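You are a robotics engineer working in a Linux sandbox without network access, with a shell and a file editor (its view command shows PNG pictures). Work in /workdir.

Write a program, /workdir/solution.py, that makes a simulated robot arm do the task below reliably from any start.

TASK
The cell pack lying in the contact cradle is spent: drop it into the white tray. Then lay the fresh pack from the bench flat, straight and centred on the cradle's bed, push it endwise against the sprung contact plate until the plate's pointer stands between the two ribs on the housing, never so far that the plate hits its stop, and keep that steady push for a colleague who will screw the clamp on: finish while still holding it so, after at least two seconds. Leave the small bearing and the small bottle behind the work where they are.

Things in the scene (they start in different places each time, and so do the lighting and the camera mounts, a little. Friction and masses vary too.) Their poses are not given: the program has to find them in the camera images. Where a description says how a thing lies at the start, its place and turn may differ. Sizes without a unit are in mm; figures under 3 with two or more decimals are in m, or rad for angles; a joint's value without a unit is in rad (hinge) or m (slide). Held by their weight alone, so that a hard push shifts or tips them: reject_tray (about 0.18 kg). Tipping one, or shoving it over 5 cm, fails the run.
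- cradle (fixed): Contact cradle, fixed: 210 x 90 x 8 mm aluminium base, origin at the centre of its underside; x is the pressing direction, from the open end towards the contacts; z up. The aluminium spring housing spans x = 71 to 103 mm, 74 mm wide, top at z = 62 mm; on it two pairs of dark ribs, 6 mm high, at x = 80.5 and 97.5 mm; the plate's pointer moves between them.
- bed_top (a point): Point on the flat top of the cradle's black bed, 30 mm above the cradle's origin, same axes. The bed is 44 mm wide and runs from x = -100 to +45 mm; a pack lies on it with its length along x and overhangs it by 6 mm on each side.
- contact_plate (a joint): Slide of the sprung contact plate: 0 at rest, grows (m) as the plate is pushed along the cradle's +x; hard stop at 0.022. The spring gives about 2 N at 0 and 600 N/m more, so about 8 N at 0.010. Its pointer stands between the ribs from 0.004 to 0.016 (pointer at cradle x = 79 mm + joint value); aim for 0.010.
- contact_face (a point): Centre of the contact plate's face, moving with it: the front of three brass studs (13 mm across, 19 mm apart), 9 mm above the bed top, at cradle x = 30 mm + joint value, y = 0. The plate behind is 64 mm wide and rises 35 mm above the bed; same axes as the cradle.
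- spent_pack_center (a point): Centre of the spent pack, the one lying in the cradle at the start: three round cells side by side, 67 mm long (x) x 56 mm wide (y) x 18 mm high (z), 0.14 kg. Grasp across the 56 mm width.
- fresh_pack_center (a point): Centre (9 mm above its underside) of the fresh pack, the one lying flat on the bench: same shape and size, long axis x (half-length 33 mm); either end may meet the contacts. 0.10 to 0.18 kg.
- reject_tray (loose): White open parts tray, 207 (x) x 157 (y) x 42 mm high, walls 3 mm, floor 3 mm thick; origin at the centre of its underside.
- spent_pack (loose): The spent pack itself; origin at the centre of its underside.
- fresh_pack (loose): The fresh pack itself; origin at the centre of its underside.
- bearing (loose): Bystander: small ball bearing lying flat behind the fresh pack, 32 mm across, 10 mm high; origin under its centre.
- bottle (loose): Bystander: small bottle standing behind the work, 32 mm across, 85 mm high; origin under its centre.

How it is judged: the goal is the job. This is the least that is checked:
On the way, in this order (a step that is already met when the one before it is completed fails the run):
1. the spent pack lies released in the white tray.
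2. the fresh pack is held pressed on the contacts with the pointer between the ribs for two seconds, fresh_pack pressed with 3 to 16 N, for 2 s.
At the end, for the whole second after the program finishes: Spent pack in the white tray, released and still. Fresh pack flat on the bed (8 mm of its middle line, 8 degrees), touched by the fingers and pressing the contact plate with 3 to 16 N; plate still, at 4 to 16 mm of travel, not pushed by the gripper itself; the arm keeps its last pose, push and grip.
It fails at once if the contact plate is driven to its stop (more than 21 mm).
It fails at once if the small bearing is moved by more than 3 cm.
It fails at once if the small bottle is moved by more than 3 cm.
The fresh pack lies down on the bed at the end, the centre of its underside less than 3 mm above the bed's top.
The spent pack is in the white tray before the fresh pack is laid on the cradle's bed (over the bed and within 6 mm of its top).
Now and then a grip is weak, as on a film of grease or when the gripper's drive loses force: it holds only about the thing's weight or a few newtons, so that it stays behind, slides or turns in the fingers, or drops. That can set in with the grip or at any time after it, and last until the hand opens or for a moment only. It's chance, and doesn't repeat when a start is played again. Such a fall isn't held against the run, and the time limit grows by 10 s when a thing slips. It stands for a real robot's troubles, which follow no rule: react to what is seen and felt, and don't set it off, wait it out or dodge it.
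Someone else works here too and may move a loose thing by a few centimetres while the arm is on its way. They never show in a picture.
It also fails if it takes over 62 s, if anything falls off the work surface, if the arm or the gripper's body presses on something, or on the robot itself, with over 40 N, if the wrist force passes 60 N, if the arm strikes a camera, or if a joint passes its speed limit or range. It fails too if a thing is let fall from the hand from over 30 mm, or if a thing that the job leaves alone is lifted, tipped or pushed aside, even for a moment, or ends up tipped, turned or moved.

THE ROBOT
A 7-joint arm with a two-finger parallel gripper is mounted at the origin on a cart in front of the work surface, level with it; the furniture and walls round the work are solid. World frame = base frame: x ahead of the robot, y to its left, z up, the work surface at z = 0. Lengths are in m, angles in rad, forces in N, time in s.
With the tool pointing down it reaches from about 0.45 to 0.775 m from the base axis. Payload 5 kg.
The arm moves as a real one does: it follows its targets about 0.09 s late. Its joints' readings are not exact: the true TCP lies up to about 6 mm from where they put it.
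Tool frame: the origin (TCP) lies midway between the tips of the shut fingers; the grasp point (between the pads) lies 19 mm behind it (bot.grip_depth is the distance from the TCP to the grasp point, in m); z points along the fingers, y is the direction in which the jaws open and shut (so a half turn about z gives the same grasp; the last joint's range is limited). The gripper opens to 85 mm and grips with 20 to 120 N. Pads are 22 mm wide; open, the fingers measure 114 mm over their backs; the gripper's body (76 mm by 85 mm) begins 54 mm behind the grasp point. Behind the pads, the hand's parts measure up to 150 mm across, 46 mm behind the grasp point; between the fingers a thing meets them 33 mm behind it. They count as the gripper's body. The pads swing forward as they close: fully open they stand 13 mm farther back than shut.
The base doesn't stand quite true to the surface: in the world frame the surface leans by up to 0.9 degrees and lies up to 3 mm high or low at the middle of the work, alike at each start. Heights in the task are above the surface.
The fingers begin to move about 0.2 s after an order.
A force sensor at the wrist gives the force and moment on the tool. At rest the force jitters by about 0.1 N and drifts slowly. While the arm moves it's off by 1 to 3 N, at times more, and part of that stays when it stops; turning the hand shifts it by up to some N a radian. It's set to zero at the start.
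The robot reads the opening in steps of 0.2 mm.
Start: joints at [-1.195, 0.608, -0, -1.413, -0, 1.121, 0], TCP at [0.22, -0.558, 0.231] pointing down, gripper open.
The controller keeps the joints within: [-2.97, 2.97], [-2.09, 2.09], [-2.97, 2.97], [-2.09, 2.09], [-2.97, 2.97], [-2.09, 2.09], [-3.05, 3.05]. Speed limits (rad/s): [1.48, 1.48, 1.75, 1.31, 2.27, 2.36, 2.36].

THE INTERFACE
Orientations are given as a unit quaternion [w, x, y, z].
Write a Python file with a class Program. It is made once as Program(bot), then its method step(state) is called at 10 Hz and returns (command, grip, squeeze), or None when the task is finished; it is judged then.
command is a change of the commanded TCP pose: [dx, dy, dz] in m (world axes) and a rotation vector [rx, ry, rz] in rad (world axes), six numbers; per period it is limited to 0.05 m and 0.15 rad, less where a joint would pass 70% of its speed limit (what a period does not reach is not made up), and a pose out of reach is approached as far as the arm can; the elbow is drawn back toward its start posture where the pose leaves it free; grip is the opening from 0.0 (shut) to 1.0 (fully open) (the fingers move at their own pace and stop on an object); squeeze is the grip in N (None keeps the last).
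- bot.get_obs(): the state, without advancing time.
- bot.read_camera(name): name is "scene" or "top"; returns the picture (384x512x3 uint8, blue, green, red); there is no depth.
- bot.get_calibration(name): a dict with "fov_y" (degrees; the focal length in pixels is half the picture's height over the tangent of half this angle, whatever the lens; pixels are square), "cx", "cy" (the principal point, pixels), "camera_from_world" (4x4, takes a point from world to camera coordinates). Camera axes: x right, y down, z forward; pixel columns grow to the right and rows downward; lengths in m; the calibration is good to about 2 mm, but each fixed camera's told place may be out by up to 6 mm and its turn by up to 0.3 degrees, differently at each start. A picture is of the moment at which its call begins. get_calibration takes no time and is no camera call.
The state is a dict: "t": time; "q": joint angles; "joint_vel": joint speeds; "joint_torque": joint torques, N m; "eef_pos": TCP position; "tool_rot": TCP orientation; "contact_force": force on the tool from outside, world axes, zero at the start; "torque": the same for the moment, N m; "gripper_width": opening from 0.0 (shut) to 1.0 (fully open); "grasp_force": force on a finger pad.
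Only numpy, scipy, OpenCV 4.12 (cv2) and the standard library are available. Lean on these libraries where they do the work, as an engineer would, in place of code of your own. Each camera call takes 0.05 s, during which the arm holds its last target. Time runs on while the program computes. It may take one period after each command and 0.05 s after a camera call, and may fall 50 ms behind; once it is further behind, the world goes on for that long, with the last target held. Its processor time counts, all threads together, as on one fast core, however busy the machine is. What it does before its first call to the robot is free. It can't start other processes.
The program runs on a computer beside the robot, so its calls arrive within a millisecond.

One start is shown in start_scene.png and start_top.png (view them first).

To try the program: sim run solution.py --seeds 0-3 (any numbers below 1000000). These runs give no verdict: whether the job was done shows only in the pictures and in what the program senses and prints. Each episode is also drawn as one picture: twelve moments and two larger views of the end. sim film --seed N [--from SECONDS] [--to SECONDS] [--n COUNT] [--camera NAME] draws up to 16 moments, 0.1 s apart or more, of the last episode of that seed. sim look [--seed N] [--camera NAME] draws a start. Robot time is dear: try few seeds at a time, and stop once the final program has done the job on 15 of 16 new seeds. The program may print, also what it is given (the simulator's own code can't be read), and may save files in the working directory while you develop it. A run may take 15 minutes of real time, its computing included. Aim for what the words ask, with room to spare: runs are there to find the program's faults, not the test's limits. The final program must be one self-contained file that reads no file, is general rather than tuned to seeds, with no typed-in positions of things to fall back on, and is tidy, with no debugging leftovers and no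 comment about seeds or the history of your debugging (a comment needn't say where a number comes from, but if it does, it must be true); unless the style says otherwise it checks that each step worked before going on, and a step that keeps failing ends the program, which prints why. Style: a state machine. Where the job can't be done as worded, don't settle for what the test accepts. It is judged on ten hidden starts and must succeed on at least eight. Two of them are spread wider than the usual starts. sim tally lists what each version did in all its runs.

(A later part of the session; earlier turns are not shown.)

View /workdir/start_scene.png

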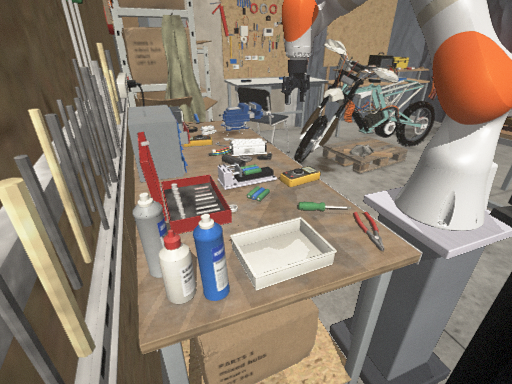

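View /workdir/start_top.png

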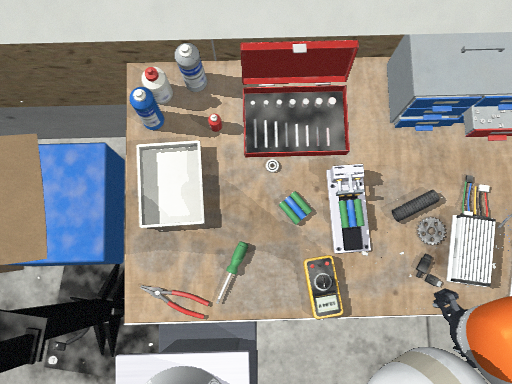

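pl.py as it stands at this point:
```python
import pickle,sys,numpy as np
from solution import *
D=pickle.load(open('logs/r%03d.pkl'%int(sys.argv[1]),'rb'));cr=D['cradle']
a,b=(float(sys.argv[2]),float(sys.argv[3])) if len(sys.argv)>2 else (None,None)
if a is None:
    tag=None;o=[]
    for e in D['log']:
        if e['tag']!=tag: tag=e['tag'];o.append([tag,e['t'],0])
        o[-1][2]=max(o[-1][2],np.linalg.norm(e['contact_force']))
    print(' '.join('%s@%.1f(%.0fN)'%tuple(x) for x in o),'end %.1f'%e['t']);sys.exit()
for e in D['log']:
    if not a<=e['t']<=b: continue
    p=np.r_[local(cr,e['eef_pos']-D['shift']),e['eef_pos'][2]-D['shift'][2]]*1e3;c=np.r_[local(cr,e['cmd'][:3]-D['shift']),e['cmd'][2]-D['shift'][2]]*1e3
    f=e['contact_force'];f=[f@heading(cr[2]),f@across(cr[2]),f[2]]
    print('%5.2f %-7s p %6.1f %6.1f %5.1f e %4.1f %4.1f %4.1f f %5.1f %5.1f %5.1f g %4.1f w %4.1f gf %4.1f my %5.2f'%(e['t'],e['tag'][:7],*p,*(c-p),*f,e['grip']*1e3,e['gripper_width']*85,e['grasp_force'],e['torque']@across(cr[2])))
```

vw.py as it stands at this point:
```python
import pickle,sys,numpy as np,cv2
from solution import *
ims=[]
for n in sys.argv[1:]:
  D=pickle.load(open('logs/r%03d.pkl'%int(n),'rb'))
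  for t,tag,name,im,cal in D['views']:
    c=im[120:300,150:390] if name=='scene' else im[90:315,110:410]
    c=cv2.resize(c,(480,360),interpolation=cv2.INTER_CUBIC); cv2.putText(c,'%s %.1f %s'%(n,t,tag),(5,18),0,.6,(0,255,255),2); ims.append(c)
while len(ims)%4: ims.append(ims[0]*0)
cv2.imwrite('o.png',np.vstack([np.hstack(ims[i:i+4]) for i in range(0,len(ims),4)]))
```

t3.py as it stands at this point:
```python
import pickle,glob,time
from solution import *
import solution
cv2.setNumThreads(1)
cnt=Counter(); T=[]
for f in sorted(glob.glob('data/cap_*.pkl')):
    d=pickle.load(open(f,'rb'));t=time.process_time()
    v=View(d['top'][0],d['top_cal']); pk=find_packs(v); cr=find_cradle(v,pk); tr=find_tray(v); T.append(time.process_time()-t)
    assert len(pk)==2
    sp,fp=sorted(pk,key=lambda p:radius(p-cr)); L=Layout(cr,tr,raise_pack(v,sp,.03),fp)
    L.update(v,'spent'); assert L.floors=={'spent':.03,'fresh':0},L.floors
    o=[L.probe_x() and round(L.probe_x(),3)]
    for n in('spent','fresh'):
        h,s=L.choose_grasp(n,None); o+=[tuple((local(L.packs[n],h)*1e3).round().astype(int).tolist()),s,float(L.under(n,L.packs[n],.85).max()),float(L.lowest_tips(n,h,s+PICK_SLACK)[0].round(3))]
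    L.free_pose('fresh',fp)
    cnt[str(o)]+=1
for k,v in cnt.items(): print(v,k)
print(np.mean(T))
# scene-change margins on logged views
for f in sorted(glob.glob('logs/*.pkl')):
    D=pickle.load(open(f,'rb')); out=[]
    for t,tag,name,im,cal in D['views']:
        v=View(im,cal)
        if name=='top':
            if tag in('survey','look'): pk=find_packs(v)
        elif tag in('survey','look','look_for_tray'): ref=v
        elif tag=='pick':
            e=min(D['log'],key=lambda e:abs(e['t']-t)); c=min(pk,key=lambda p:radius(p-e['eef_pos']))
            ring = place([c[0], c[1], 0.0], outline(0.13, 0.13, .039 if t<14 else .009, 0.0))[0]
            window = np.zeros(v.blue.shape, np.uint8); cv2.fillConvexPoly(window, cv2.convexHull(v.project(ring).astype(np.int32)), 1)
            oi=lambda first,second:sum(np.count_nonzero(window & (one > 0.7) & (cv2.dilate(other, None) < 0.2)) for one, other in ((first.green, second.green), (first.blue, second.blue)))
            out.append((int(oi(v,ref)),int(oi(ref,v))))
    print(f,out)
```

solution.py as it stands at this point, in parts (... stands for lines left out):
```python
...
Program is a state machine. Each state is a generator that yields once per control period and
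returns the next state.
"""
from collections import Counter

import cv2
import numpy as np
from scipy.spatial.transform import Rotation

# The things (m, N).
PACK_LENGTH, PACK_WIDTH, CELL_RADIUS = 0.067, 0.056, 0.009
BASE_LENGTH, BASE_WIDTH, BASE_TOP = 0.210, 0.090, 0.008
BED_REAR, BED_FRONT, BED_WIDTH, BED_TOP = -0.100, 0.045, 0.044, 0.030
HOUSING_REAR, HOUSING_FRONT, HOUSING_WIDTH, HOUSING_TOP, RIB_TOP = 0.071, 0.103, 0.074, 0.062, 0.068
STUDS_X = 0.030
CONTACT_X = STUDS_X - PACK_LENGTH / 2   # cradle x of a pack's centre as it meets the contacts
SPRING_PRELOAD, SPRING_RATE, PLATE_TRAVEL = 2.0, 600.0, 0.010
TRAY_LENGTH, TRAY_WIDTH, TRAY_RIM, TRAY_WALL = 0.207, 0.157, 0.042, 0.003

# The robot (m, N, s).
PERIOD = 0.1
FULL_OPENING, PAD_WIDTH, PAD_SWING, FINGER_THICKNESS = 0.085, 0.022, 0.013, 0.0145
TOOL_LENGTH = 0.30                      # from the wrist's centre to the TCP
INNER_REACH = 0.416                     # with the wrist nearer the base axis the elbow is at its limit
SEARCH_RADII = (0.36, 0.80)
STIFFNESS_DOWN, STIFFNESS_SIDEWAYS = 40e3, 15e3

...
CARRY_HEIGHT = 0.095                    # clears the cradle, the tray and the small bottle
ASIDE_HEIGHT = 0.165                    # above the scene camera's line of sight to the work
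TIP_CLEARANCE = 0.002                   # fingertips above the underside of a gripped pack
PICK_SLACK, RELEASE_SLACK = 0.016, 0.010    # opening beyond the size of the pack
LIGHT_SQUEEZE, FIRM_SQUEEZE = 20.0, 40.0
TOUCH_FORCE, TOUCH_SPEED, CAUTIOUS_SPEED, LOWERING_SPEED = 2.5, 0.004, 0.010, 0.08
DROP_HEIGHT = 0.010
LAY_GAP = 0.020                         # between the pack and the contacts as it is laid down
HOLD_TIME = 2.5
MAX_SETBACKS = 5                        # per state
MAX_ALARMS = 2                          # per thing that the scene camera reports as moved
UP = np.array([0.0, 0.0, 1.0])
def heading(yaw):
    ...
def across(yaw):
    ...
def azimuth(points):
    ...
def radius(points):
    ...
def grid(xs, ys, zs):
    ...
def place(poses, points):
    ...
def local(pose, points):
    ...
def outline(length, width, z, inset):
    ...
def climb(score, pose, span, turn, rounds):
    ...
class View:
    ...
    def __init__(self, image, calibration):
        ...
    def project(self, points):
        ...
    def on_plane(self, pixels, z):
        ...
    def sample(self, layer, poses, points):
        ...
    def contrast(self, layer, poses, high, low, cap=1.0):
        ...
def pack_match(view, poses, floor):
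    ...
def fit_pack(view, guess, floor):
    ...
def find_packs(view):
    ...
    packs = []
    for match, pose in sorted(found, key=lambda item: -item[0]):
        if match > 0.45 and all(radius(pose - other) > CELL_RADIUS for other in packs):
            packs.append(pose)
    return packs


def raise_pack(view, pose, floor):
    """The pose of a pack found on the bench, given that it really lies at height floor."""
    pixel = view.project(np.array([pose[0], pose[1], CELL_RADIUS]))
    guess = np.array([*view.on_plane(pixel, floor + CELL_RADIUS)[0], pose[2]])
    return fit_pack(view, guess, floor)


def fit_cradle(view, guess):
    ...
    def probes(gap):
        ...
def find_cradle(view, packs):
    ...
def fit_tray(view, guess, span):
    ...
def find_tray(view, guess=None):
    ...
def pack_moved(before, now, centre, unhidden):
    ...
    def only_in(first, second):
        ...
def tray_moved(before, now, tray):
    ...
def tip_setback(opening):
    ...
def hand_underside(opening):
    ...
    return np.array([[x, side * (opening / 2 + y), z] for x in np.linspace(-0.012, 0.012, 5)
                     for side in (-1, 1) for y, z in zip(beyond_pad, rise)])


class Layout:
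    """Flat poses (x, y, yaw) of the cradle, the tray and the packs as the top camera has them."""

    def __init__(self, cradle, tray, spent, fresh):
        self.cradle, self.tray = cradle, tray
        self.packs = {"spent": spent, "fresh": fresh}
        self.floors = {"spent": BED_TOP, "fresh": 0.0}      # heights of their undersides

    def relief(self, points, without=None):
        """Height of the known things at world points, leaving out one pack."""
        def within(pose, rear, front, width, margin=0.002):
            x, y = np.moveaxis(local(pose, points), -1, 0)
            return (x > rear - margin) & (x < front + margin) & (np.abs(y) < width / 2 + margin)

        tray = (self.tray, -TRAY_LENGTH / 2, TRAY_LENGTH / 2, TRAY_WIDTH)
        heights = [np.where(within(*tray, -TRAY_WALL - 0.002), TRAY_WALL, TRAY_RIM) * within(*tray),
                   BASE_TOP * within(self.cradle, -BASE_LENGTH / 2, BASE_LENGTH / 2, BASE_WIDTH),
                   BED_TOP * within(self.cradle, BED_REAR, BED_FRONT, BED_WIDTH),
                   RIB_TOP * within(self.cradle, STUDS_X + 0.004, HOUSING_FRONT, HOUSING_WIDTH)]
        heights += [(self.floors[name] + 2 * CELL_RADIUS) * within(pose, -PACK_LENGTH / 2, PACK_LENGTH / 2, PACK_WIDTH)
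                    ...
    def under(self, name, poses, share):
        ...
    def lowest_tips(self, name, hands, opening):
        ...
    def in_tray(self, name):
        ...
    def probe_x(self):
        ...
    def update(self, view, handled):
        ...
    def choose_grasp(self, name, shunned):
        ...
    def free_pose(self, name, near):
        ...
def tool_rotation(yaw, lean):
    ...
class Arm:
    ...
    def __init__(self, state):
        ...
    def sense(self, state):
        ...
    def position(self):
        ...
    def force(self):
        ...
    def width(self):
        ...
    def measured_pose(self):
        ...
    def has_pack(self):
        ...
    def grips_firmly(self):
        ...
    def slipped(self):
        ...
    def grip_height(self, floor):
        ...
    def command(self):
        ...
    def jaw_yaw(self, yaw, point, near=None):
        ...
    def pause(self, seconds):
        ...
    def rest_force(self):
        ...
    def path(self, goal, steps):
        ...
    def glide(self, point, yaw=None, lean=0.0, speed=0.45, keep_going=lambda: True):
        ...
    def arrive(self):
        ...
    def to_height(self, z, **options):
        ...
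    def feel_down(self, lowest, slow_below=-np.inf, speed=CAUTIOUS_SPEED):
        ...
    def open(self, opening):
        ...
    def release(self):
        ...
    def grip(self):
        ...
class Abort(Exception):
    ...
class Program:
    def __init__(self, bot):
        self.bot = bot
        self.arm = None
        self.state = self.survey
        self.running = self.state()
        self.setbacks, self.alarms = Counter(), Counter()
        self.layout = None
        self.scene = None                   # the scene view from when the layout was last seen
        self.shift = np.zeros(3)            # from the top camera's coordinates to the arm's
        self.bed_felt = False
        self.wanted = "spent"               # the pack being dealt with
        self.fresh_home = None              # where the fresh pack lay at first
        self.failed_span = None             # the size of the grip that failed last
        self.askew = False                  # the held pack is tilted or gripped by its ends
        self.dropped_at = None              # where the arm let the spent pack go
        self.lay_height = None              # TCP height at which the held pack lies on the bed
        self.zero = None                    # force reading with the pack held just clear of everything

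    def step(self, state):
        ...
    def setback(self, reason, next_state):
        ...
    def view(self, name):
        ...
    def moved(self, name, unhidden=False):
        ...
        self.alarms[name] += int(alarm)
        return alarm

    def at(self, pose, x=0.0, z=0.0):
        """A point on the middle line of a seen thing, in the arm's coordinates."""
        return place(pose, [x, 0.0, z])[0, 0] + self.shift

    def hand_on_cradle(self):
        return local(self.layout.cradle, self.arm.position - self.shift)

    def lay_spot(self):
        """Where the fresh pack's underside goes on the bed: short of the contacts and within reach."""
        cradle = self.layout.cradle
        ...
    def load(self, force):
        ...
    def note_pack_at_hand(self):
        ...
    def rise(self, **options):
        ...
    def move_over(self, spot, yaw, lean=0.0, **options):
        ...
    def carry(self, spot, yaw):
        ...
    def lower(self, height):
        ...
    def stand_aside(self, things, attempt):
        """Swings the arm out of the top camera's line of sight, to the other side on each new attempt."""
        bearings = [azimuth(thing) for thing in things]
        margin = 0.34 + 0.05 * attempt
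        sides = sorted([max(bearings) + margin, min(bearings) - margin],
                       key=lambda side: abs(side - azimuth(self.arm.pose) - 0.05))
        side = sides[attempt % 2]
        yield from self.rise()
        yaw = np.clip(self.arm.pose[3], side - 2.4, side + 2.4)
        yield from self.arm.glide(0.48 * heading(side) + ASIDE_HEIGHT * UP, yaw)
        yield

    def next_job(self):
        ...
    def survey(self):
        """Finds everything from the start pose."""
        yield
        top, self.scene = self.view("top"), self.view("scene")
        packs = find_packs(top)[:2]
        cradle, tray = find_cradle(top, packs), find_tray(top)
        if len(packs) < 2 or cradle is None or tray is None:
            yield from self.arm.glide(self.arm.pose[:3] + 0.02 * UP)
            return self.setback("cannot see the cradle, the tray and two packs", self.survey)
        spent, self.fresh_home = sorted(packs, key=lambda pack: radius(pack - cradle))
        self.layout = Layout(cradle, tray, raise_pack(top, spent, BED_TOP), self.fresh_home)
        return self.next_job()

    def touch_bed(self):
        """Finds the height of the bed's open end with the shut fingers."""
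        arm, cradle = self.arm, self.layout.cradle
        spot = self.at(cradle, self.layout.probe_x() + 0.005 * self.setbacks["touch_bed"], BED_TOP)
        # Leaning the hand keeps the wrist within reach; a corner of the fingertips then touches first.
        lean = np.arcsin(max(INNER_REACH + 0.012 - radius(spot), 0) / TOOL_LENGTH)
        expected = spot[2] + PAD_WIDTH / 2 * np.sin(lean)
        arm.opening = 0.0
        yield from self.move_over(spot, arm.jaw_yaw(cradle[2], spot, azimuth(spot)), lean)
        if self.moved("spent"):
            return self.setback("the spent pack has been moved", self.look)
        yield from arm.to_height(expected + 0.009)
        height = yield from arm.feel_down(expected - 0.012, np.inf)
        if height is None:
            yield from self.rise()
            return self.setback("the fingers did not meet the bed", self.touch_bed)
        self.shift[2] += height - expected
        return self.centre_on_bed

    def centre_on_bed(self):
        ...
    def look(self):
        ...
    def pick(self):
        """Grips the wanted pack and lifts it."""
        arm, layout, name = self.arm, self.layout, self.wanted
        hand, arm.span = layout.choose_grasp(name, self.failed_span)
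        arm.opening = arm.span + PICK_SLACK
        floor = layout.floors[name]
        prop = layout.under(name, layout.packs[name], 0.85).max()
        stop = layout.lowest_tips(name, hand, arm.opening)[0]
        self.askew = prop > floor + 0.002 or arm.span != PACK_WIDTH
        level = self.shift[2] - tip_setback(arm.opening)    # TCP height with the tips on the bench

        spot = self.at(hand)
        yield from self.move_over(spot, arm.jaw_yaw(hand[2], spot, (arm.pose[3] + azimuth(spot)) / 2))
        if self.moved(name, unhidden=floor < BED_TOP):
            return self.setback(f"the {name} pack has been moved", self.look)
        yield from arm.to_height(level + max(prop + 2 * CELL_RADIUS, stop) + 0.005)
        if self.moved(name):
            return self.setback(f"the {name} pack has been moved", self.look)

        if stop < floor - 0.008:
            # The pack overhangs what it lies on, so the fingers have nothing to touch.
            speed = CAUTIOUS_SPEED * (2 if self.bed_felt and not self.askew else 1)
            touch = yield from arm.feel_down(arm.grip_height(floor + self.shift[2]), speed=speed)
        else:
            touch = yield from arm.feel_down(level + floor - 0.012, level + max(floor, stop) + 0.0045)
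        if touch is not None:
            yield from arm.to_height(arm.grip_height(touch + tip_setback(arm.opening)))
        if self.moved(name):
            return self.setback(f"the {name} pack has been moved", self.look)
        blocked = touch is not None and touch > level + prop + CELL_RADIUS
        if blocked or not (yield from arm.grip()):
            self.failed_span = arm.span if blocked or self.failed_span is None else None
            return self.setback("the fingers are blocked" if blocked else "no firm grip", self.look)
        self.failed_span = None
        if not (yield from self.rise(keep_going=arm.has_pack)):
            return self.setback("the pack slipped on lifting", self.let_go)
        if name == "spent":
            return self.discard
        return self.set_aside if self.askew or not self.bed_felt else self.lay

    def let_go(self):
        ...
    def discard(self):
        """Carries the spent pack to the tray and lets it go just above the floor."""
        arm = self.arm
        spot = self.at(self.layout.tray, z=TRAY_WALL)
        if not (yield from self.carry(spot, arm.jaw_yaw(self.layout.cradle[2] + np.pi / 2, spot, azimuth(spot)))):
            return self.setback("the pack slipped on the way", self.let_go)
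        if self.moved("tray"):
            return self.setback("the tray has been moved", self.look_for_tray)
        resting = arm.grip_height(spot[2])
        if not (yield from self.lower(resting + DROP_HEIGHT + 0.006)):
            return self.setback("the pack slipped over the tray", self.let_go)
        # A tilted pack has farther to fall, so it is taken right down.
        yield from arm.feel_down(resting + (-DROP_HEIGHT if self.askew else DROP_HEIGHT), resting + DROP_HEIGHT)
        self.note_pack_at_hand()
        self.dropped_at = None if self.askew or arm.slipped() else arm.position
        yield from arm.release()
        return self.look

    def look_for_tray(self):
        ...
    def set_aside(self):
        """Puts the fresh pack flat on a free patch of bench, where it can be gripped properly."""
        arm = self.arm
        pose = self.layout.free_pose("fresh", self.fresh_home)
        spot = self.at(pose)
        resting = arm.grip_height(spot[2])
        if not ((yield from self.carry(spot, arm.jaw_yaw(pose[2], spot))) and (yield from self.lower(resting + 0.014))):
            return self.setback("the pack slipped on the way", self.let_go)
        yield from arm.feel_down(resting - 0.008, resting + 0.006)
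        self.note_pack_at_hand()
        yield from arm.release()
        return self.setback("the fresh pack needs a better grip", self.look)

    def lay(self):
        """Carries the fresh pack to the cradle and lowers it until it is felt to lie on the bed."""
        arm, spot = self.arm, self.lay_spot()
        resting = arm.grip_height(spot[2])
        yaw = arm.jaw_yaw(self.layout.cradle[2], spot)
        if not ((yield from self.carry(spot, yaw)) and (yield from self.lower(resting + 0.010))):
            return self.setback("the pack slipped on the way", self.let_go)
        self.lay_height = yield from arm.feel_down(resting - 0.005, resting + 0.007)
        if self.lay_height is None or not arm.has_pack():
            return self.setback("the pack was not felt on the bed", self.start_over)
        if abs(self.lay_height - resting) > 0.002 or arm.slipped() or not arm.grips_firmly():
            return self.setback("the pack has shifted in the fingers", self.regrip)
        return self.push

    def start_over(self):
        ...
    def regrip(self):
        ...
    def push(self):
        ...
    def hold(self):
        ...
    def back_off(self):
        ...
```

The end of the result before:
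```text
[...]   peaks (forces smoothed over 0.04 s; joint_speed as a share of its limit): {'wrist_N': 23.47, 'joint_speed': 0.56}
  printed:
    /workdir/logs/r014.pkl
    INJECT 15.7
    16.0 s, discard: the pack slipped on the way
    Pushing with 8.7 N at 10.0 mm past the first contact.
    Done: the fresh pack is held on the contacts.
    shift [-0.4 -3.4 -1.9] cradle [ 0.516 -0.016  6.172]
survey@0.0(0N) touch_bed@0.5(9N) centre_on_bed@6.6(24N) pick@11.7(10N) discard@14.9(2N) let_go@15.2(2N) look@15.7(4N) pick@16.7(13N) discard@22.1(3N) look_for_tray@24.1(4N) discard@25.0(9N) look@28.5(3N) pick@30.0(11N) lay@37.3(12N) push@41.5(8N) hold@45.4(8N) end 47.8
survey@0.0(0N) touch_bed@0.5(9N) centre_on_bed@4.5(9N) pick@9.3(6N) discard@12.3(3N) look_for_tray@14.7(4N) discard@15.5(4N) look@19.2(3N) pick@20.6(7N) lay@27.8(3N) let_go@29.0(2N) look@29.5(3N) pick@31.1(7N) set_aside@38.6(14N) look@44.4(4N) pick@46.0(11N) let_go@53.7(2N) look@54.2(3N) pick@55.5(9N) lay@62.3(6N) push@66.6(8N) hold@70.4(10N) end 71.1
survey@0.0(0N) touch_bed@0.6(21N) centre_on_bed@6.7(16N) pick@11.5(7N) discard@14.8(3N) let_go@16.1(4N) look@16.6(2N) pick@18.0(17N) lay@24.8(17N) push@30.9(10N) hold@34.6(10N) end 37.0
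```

```bash
cd /workdir; cat > vt.py <<'E'
import pickle,sys,numpy as np,cv2
ims=[]
for n in sys.argv[1:]:
  D=pickle.load(open('logs/r%03d.pkl'%int(n),'rb'))
  for t,tag,name,im,cal in D['views']:
    if tag not in('look','end'): continue
    c=im[120:300,150:390] if name=='scene' else im[90:315,110:410]
    c=cv2.resize(c,(480,360),interpolation=cv2.INTER_CUBIC); cv2.putText(c,'%s %.1f %s'%(n,t,tag),(5,18),0,.6,(0,255,255),2); ims.append(c)
while len(ims)%4: ims.append(ims[0]*0)
cv2.imwrite('o.png',np.vstack([np.hstack(ims[i:i+4]) for i in range(0,len(ims),4)]))
E
python3 vt.py 12 13 14; python3 pl.py 13 46 54.3 | awk 'NR%3==0||NR>66'; python3 pl.py 13 31 44.4 | awk 'NR%4==0'
```

View /workdir/o.png

```text
46.27 pick    p  -27.0  294.7 157.1 e -0.9 -5.7 -2.2 f  -1.1   0.6   0.3 g 72.0 w 72.0 gf  0.0 my -0.02
46.58 pick    p  -31.2  266.6 146.4 e -1.4 -8.8 -3.3 f  -0.1   0.5   0.0 g 72.0 w 72.0 gf  0.0 my  0.01
46.88 pick    p  -36.9  229.6 132.3 e -1.6 -10.1 -3.8 f  -0.5  -0.2  -0.3 g 72.0 w 72.0 gf  0.0 my  0.00
47.17 pick    p  -42.8  190.8 117.5 e -1.5 -9.5 -3.6 f  -0.2  -0.3  -0.4 g 72.0 w 72.0 gf  0.0 my -0.00
47.48 pick    p  -48.0  157.2 104.7 e -1.1 -7.1 -2.7 f   0.3  -0.1  -0.0 g 72.0 w 72.0 gf  0.0 my -0.01
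47.77 pick    p  -51.3  136.1  96.6 e -0.4 -3.0 -1.1 f  -0.0   0.5  -0.4 g 72.0 w 72.0 gf  0.0 my -0.00
48.08 pick    p  -51.9  131.8  95.0 e  0.0 -0.0  0.0 f   0.2  -0.1  -0.3 g 72.0 w 72.0 gf  0.0 my  0.02
48.42 pick    p  -51.6  131.6  61.3 e -0.3  0.2 -17.8 f  -0.2  -0.6  -0.3 g 72.0 w 72.0 gf  0.0 my -0.02
48.77 pick    p  -52.0  132.0  15.6 e  0.2 -0.1 -0.1 f  -0.9  -0.1  -0.7 g 72.0 w 72.0 gf  0.0 my -0.01
49.08 pick    p  -51.9  131.8  14.2 e -0.0 -0.0 -0.8 f  -0.0   0.1  -0.2 g 72.0 w 72.0 gf  0.0 my  0.01
49.38 pick    p  -51.9  131.8  11.2 e  0.0 -0.0 -0.8 f  -0.5   0.2  -0.5 g 72.0 w 72.0 gf  0.0 my -0.01
49.67 pick    p  -51.9  131.8   8.2 e  0.0 -0.0 -0.8 f  -0.2   0.1   0.2 g 72.0 w 72.0 gf  0.0 my -0.02
49.98 pick    p  -51.9  131.8   5.2 e  0.0 -0.0 -0.8 f  -0.6   0.2  -0.2 g 72.0 w 72.0 gf  0.0 my -0.01
50.27 pick    p  -51.9  131.8   2.2 e  0.0 -0.0 -0.8 f  -0.4   0.3   0.1 g 72.0 w 72.0 gf  0.0 my  0.01
50.58 pick    p  -51.9  131.8  -0.8 e  0.0 -0.0 -0.8 f  -0.3   0.3  -0.2 g 72.0 w 72.0 gf  0.0 my -0.03
50.88 pick    p  -51.9  131.8  -3.6 e  0.0 -0.0 -0.4 f  -0.7   0.1  -0.8 g 72.0 w 72.0 gf  0.0 my -0.01
51.17 pick    p  -51.9  131.8  -4.8 e  0.0 -0.0 -0.3 f  -0.2  -0.0  -0.3 g 72.0 w 72.0 gf  0.0 my -0.03
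51.48 pick    p  -51.9  131.8  -6.0 e  0.0 -0.0 -0.3 f  -0.2   0.3  -0.3 g 72.0 w 72.0 gf  0.0 my -0.03
51.77 pick    p  -51.9  131.8  -7.2 e  0.0 -0.0 -0.3 f  -0.6   0.5  -0.1 g 72.0 w 72.0 gf  0.0 my -0.00
52.08 pick    p  -51.9  131.8  -8.4 e  0.0 -0.0 -0.3 f  -0.4   0.3  -0.2 g 72.0 w 72.0 gf  0.0 my -0.02
52.38 pick    p  -51.9  131.8  -9.6 e  0.0 -0.0 -0.3 f  -0.2  -0.0   0.0 g 72.0 w 72.0 gf  0.0 my -0.01
52.67 pick    p  -51.9  131.8  -8.1 e  0.0 -0.0  1.9 f  -0.3   0.1   0.2 g 72.0 w 72.0 gf  0.0 my -0.02
52.77 pick    p  -51.9  131.8  -5.6 e  0.0 -0.0  2.0 f  -0.1   0.6  -0.5 g 72.0 w 72.0 gf  0.0 my -0.01
52.92 pick    p  -51.8  131.8  -3.6 e -0.0  0.0  0.0 f  -0.3   0.1  -0.6 g  0.0 w 72.0 gf  0.0 my -0.01
53.02 pick    p  -51.9  131.8  -3.6 e -0.0  0.0 -0.0 f   0.1   0.1  -0.8 g  0.0 w 72.0 gf  0.0 my  0.01
53.12 pick    p  -51.9  131.8  -3.6 e  0.0  0.0  0.0 f  -1.6  -2.3   1.7 g  0.0 w 59.2 gf  2.1 my  0.23
53.23 pick    p  -51.8  131.8  -3.4 e -0.0  0.0 -0.2 f  -1.7   1.5   7.9 g  0.0 w 54.3 gf 19.4 my  0.31
53.33 pick    p  -51.8  131.8  -3.4 e -0.1  0.0 -0.2 f  -1.6   1.4   7.5 g  0.0 w 54.3 gf 19.4 my  0.27
53.42 pick    p  -52.0  131.9  -1.3 e  0.2 -0.1  5.0 f  -0.0   0.5  -4.1 g  0.0 w 54.3 gf 21.5 my -0.02
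53.52 pick    p  -52.1  132.0   8.8 e  0.2 -0.1 13.1 f  -0.4  -0.0  -1.8 g  0.0 w 52.6 gf  2.7 my  0.05
53.62 pick    p  -51.9  131.9  27.9 e  0.1 -0.0 17.8 f  -0.7   0.8  -2.0 g  0.0 w 37.3 gf  0.0 my -0.00
53.73 let_go  p  -51.4  131.5  43.8 e -0.4  0.3  1.9 f  -0.1   0.1   2.1 g  0.0 w 21.6 gf  0.0 my -0.01
53.83 let_go  p  -51.7  131.7  45.7 e -0.2  0.1  0.0 f  -0.2   0.2  -0.0 g  0.0 w  5.5 gf  0.0 my -0.00
53.92 let_go  p  -51.8  131.8  45.7 e -0.0  0.0 -0.0 f  -0.1   0.1  -0.7 g  0.0 w  0.0 gf  0.0 my -0.00
54.02 let_go  p  -51.9  131.8  45.7 e  0.0  0.0 -0.0 f  -0.4   0.1  -0.5 g  0.0 w  0.0 gf  0.0 my -0.01
54.12 let_go  p  -51.9  131.8  45.7 e  0.0 -0.0 -0.0 f  -0.1   0.0  -0.5 g  0.0 w  0.0 gf  0.0 my  0.00
54.23 look    p  -52.1  132.0  49.7 e  0.2 -0.2  8.8 f  -0.1   0.8  -2.5 g  0.0 w  0.0 gf  0.0 my -0.02
31.36 pick    p  -44.7  233.4 155.4 e -0.1 -7.3 -2.9 f  -0.3   0.3   0.1 g 83.0 w 28.2 gf  0.0 my -0.01
31.76 pick    p  -45.2  184.3 135.9 e -0.2 -11.2 -4.5 f  -1.4   1.1  -0.3 g 83.0 w 82.8 gf  0.0 my -0.01
32.16 pick    p  -45.7  126.9 113.0 e -0.1 -10.0 -4.0 f  -1.0   0.1  -0.7 g 83.0 w 83.0 gf  0.0 my -0.00
32.56 pick    p  -46.2   87.4  97.2 e  0.0 -3.9 -1.5 f  -0.8  -0.3  -0.3 g 83.0 w 83.0 gf  0.0 my  0.01
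33.01 pick    p  -46.0   81.8  93.1 e -0.1  0.1 -4.3 f   0.4  -0.2   0.8 g 83.0 w 83.0 gf  0.0 my -0.00
33.41 pick    p  -46.1   81.9  29.6 e -0.0 -0.0 -12.3 f   0.2  -0.4  -0.7 g 83.0 w 83.0 gf  0.0 my  0.00
33.86 pick    p  -46.1   81.9  10.7 e -0.0  0.0 -0.7 f  -0.3  -0.1   0.3 g 83.0 w 83.0 gf  0.0 my  0.00
34.26 pick    p  -46.2   81.9   6.7 e  0.0 -0.0 -0.8 f   0.5  -0.2  -0.4 g 83.0 w 83.0 gf  0.0 my  0.00
34.66 pick    p  -46.2   81.9   2.7 e  0.0 -0.0 -0.8 f   0.2   0.0  -0.2 g 83.0 w 83.0 gf  0.0 my -0.00
35.06 pick    p  -46.1   81.9  -1.3 e  0.0 -0.0 -0.8 f   0.2  -0.5  -0.2 g 83.0 w 83.0 gf  0.0 my  0.01
35.46 pick    p  -46.2   81.9  -5.3 e  0.0 -0.0 -0.8 f  -0.4  -0.1  -0.3 g 83.0 w 83.0 gf  0.0 my  0.02
35.86 pick    p  -46.2   81.9  -8.5 e  0.0 -0.0 -0.3 f  -0.5  -0.2  -0.3 g 83.0 w 83.0 gf  0.0 my  0.00
36.26 pick    p  -46.2   81.9 -10.1 e  0.0 -0.0 -0.3 f  -0.3  -0.2  -0.5 g 83.0 w 83.0 gf  0.0 my -0.00
36.66 pick    p  -46.1   81.9 -11.7 e  0.0 -0.0 -0.3 f  -0.3   0.0  -0.1 g 83.0 w 83.0 gf  0.0 my  0.01
37.06 pick    p  -46.1   81.9 -13.3 e -0.0  0.0 -0.4 f  -1.4   1.3   6.8 g 83.0 w 83.0 gf  3.5 my -0.06
37.51 pick    p  -46.1   81.9  -5.1 e -0.0  0.0  0.0 f   0.1  -0.6  -0.4 g  0.0 w 83.0 gf  0.0 my  0.00
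37.91 pick    p  -46.1   81.9  -4.9 e -0.1  0.0 -0.1 f  -0.7   0.8   5.6 g  0.0 w 65.5 gf 21.0 my  0.13
38.31 pick    p  -46.1   81.8  50.5 e -0.0  0.1 18.6 f   0.1   0.3  -1.0 g  0.0 w 64.7 gf 44.8 my  0.01
38.71 set_asi p  -47.7   88.1  94.9 e -1.6  6.6  0.1 f  -0.5  -1.5  -2.2 g  0.0 w 64.7 gf 44.8 my -0.01
39.11 set_asi p  -57.3  128.0  94.9 e -0.8  3.1  0.1 f  -0.3   1.2  -1.7 g  0.0 w 64.7 gf 44.8 my  0.01
39.51 set_asi p  -58.1  131.1  93.2 e  0.0 -0.0 -1.9 f  -0.1  -0.2  -1.8 g  0.0 w 64.7 gf 44.8 my -0.00
39.91 set_asi p  -58.1  131.1  73.5 e  0.0 -0.0 -5.4 f  -0.2  -0.6  -2.2 g  0.0 w 64.7 gf 44.8 my -0.01
40.31 set_asi p  -58.1  131.1  42.8 e  0.0 -0.0 -5.9 f  -0.3  -0.6  -1.0 g  0.0 w 64.7 gf 44.8 my  0.01
40.71 set_asi p  -58.2  131.2  17.0 e  0.1 -0.0 -3.3 f   0.1  -0.8  -2.8 g  0.0 w 64.7 gf 44.8 my -0.01
41.11 set_asi p  -58.1  131.2  10.0 e  0.1 -0.0  0.0 f  -0.8  -0.6  -1.9 g  0.0 w 64.7 gf 44.8 my -0.00
41.51 set_asi p  -58.1  131.2   6.8 e  0.0 -0.0 -0.7 f  -0.1  -0.3  -1.9 g  0.0 w 64.7 gf 44.8 my  0.00
41.91 set_asi p  -58.1  131.2   2.8 e  0.0 -0.0 -0.7 f  -0.5  -0.4  -1.5 g  0.0 w 64.7 gf 44.8 my -0.02
42.31 set_asi p  -58.1  131.2   0.7 e  0.0 -0.0 -0.3 f  -0.4  -0.4  -1.7 g  0.0 w 64.7 gf 44.8 my  0.01
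42.71 set_asi p  -58.1  131.2  -0.9 e  0.0 -0.0 -0.3 f  -0.2  -0.5  -2.1 g  0.0 w 64.7 gf 44.8 my  0.02
43.11 set_asi p  -58.1  131.2  -2.5 e  0.0 -0.0 -0.3 f  -0.2  -0.4  -2.2 g  0.0 w 64.7 gf 44.8 my -0.00
43.51 set_asi p  -58.1  131.2  -4.1 e  0.0 -0.0 -0.3 f  -0.5  -0.4  -2.1 g  0.0 w 64.7 gf 44.8 my  0.00
43.91 set_asi p  -58.1  131.1  -5.5 e  0.0  0.0 -0.4 f  -3.9   1.8  13.5 g  0.0 w 64.7 gf 46.0 my  0.42
44.31 set_asi p  -58.1  131.1  -4.3 e  0.0 -0.0  0.0 f  -0.1  -0.3  -0.6 g 77.0 w 76.3 gf  0.0 my -0.00
```

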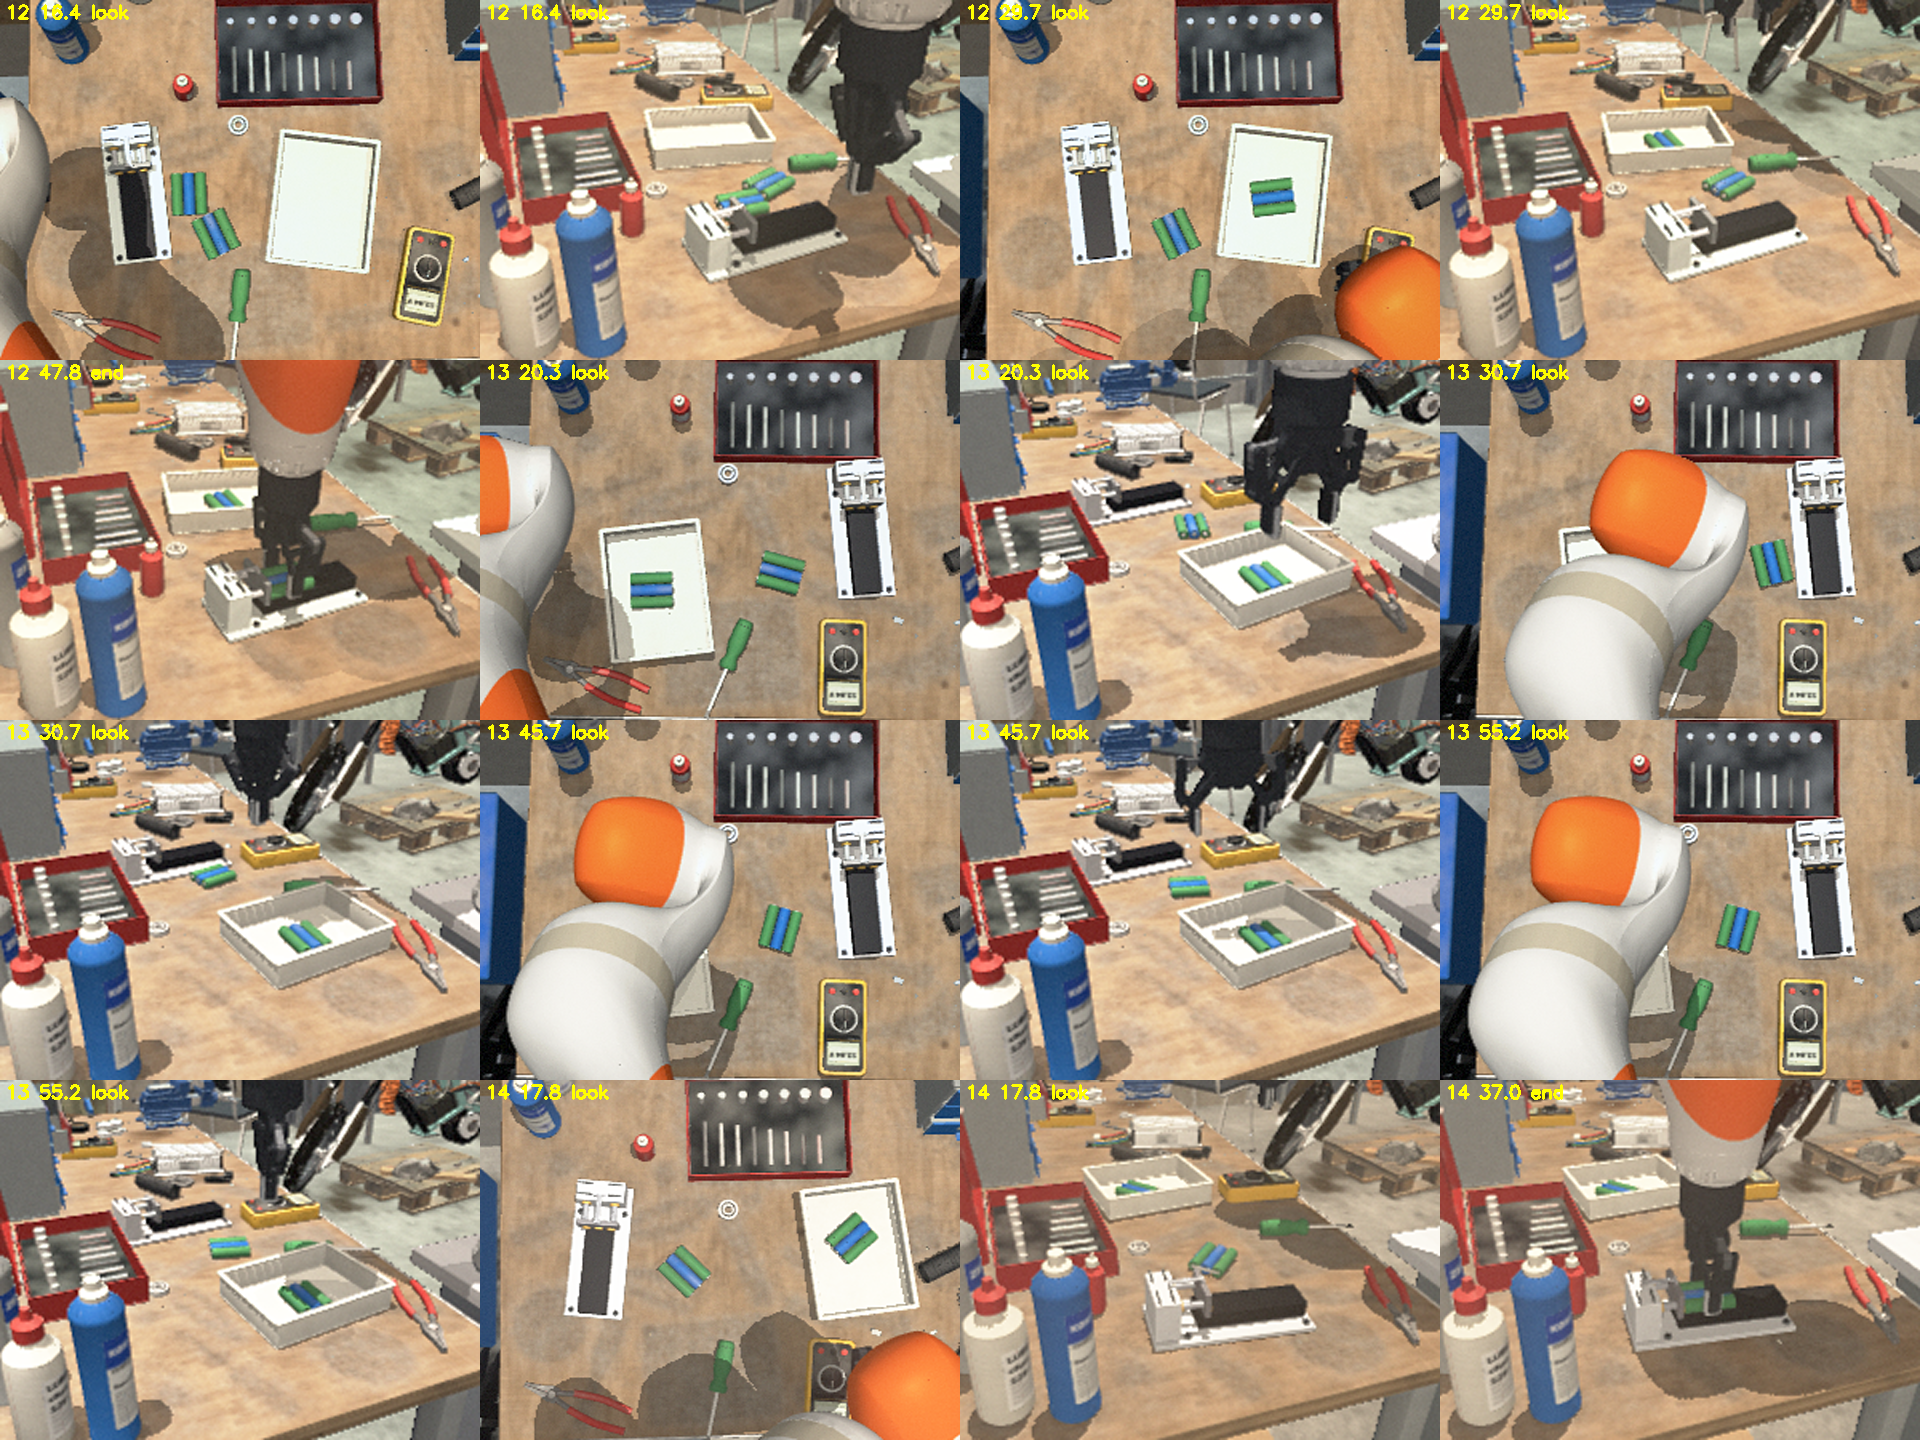

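```bash
cd /workdir; python3 - <<'E'
s=open('solution.py').read()
def rep(a,b):
    global s
    assert s.count(a)==1,a
    s=s.replace(a,b)
rep("from scipy.spatial.transform","from scipy.spatial import KDTree\nfrom scipy.spatial.transform")
rep('''0.207, 0.157, 0.042, 0.003
''','''0.207, 0.157, 0.042, 0.003
BENCH_SLOPE = 0.016
CLUTTER_HEIGHT = 0.030                  # taken for green things that are not packs
''')
rep('''def raise_pack(''','''def find_clutter(view, packs):
    """World x and y of the green things other than the packs, such as a tool's handle."""
    green = cv2.morphologyEx((view.green > 0.7).astype(np.uint8), cv2.MORPH_OPEN, None)
    points = view.on_plane(np.argwhere(green)[:, ::-1], CLUTTER_HEIGHT / 2)
    for pack in packs:
        points = points[np.any(np.abs(local(pack, points)) > [0.6 * PACK_LENGTH, 0.6 * PACK_WIDTH], axis=1)]
    return points


def raise_pack(''')
rep('''spent, fresh):
        self.cradle, self.tray = cradle, tray
''','''spent, fresh, clutter):
        self.cradle, self.tray, self.clutter = cradle, tray, KDTree(clutter)
''')
rep('''HOUSING_FRONT, HOUSING_WIDTH)]
''','''HOUSING_FRONT, HOUSING_WIDTH),
                   CLUTTER_HEIGHT * np.isfinite(self.clutter.query(points[..., :2], distance_upper_bound=0.003)[0])]
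''')
rep("Layout(cradle, tray, raise_pack(top, spent, BED_TOP), self.fresh_home)","Layout(cradle, tray, raise_pack(top, spent, BED_TOP), self.fresh_home, find_clutter(top, packs))")
rep('''        self.bed_felt = False
''','''        self.bed_felt = False
        self.levels = []                    # points of the bench's surface known from touch
''')
rep('''    def hand_on_cradle(self):''','''    def bench_level(self, point):
        """The bench's height under a point, from the nearest touch, and how far that may be out."""
        if not self.levels:
            return 0.0, 0.008
        nearest = min(self.levels, key=lambda level: radius(level - point))
        return nearest[2], 0.001 + BENCH_SLOPE * radius(nearest - point)

    def hand_on_cradle(self):''')
rep('''        self.shift[2] += height - expected
''','''        self.shift[2] += height - expected
        self.levels.append(np.append(spot[:2], self.shift[2]))
''')
i=s.index("        level = self.shift[2] - tip_setback"); j=s.index("        if self.moved(name):\n            return self.setback(f\"the {name} pack has been moved\", self.look)\n        blocked")
s=s[:i]+'''        spot = self.at(hand)
        bench, doubt = self.bench_level(spot)
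        level = bench - tip_setback(arm.opening)    # TCP height with the tips on the bench

        yield from self.move_over(spot, arm.jaw_yaw(hand[2], spot, (arm.pose[3] + azimuth(spot)) / 2))
        if self.moved(name, unhidden=floor < BED_TOP):
            return self.setback(f"the {name} pack has been moved", self.look)
        yield from arm.to_height(level + max(prop + 2 * CELL_RADIUS, stop) + doubt + 0.002)
        if self.moved(name):
            return self.setback(f"the {name} pack has been moved", self.look)

        overhangs = stop < floor - CELL_RADIUS
        if overhangs or (stop <= floor and doubt < TIP_CLEARANCE):
            speed = CAUTIOUS_SPEED * (2 if overhangs and self.bed_felt and not self.askew else 1)
            touch = yield from arm.feel_down(arm.grip_height(bench + floor), speed=speed)
        else:
            touch = yield from arm.feel_down(level + floor - 0.012, level + max(floor, stop) + doubt + 0.001)
        if touch is not None:
            if stop == 0 and abs(touch - level) < doubt + 0.001:
                self.levels.append(np.append(spot[:2], bench + touch - level))
            yield from arm.to_height(arm.grip_height(bench + touch - level))
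'''+s[j:]
rep('''        resting = arm.grip_height(spot[2])
        if not ((yield from self.carry(spot, arm.jaw_yaw(pose[2], spot))) and (yield from self.lower(resting + 0.014))):
            return self.setback("the pack slipped on the way", self.let_go)
        yield from arm.feel_down(resting - 0.008, resting + 0.006)
''','''        bench, doubt = self.bench_level(spot)
        clear = arm.grip_height(bench) + doubt
        if not ((yield from self.carry(spot, arm.jaw_yaw(pose[2], spot))) and (yield from self.lower(clear + 0.008))):
            return self.setback("the pack slipped on the way", self.let_go)
        yield from arm.feel_down(clear)
''')
rep("resting - 0.005, resting + 0.007","resting - 0.005, resting + 0.005")
rep("margin = 0.34 + 0.05 * attempt","margin = 0.40 + 0.04 * attempt")
open('solution.py','w').write(s)
E
sed -i 's/L=Layout(cr,tr,raise_pack(v,sp,.03),fp)/cl=find_clutter(v,pk); L=Layout(cr,tr,raise_pack(v,sp,.03),fp,cl); NC.append(len(cl))/; s/^cnt=Counter()/NC=[];cnt=Counter()/; s/^print(np.mean(T))/print(np.mean(T),min(NC),max(NC)); raise SystemExit/' t3.py; OMP_NUM_THREADS=1 python3 t3.py
. ./inj.sh
inj 11 "s.state.__name__=='lay' and abs(s.hand_on_cradle()[1])<0.025"
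inj 12 "s.state.__name__=='discard' and abs(local(s.layout.tray,s.arm.position)[1])<0.27"
inj 13 "s.state.__name__=='hold'"
for i in 15 16 17; do python3 pl.py $i; done;  python3 vt.py 15 16 17
```

View /workdir/o.png

```text
51 [np.float64(-0.078), (0, 0), 0.056, 0.03, 0.008, (0, 0), 0.056, 0.0, 0.0]
10 [np.float64(-0.09), (0, 0), 0.056, 0.03, 0.008, (0, 0), 0.056, 0.0, 0.0]
25 [np.float64(-0.084), (0, 0), 0.056, 0.03, 0.008, (0, 0), 0.056, 0.0, 0.0]
1 [np.float64(-0.078), (0, 0), 0.056, 0.03, 0.008, (0, 0), 0.067, 0.0, 0.0]
1 [np.float64(-0.09), (0, 0), 0.056, 0.03, 0.008, (0, 5), 0.056, 0.0, 0.0]
0.3030970356022729 275 329
seed 11: stopped at 62.00 s: out of time (62.0 s, 0.54 s of it while the program computed)
  peaks (forces smoothed over 0.04 s; joint_speed as a share of its limit): {'wrist_N': 23.48, 'joint_speed': 0.54}
  printed:
    /workdir/logs/r015.pkl
    INJECT 28.8
    29.1 s, lay: the pack slipped on the way
    44.4 s, set_aside: the fresh pack needs a better grip
    Pushing with 8.8 N at 9.3 mm past the first contact.
seed 12: stopped at 16.87 s: the force at the wrist passed 60 N (16.87 s, 0.32 s of it while the program computed)
  peaks (forces smoothed over 0.04 s; joint_speed as a share of its limit): {'wrist_N': 61.9, 'joint_speed': 0.58}
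  printed:
    /workdir/logs/r016.pkl
    INJECT 13.2
    13.5 s, discard: the pack slipped on the way
seed 13: ran (55.33 s, 0.38 s of it while the program computed)
  peaks (forces smoothed over 0.04 s; joint_speed as a share of its limit): {'wrist_N': 18.37, 'joint_speed': 0.48}; upsets: ['reject_tray was moved 32 mm at 13.1 s']
  printed:
    /workdir/logs/r017.pkl
    14.2 s, discard: the tray has been moved
    Pushing with 8.9 N at 9.3 mm past the first contact.
    INJECT 38.0
    38.2 s, hold: the pack gave way
    Pushing with 8.4 N at 9.3 mm past the first contact.
    Done: the fresh pack is held on the contacts.
    shift [-4.6 -2.6  2.6] cradle [ 0.489 -0.389  6.201]
survey@0.0(0N) touch_bed@0.5(7N) centre_on_bed@6.9(20N) pick@11.8(7N) discard@14.9(3N) look@19.5(2N) pick@21.4(10N) lay@28.2(3N) let_go@29.2(1N) look@29.7(3N) pick@30.8(12N) set_aside@39.4(4N) look@44.5(3N) pick@46.3(7N) lay@51.6(6N) push@56.5(10N) hold@60.1(10N) end 61.5
survey@0.0(0N) touch_bed@0.5(13N) centre_on_bed@4.6(7N) pick@9.4(6N) discard@12.4(3N) let_go@13.6(3N) look@14.1(3N) pick@15.2(2N) end 15.6
survey@0.0(0N) touch_bed@0.5(6N) centre_on_bed@4.4(14N) pick@9.2(5N) discard@12.3(4N) look_for_tray@14.4(4N) discard@15.4(3N) look@19.0(3N) pick@20.6(11N) lay@29.9(3N) push@34.2(9N) hold@38.0(9N) back_off@38.4(0N) start_over@38.5(12N) look@38.8(2N) pick@40.6(5N) lay@44.3(10N) push@47.7(9N) hold@51.6(9N) end 54.0
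```

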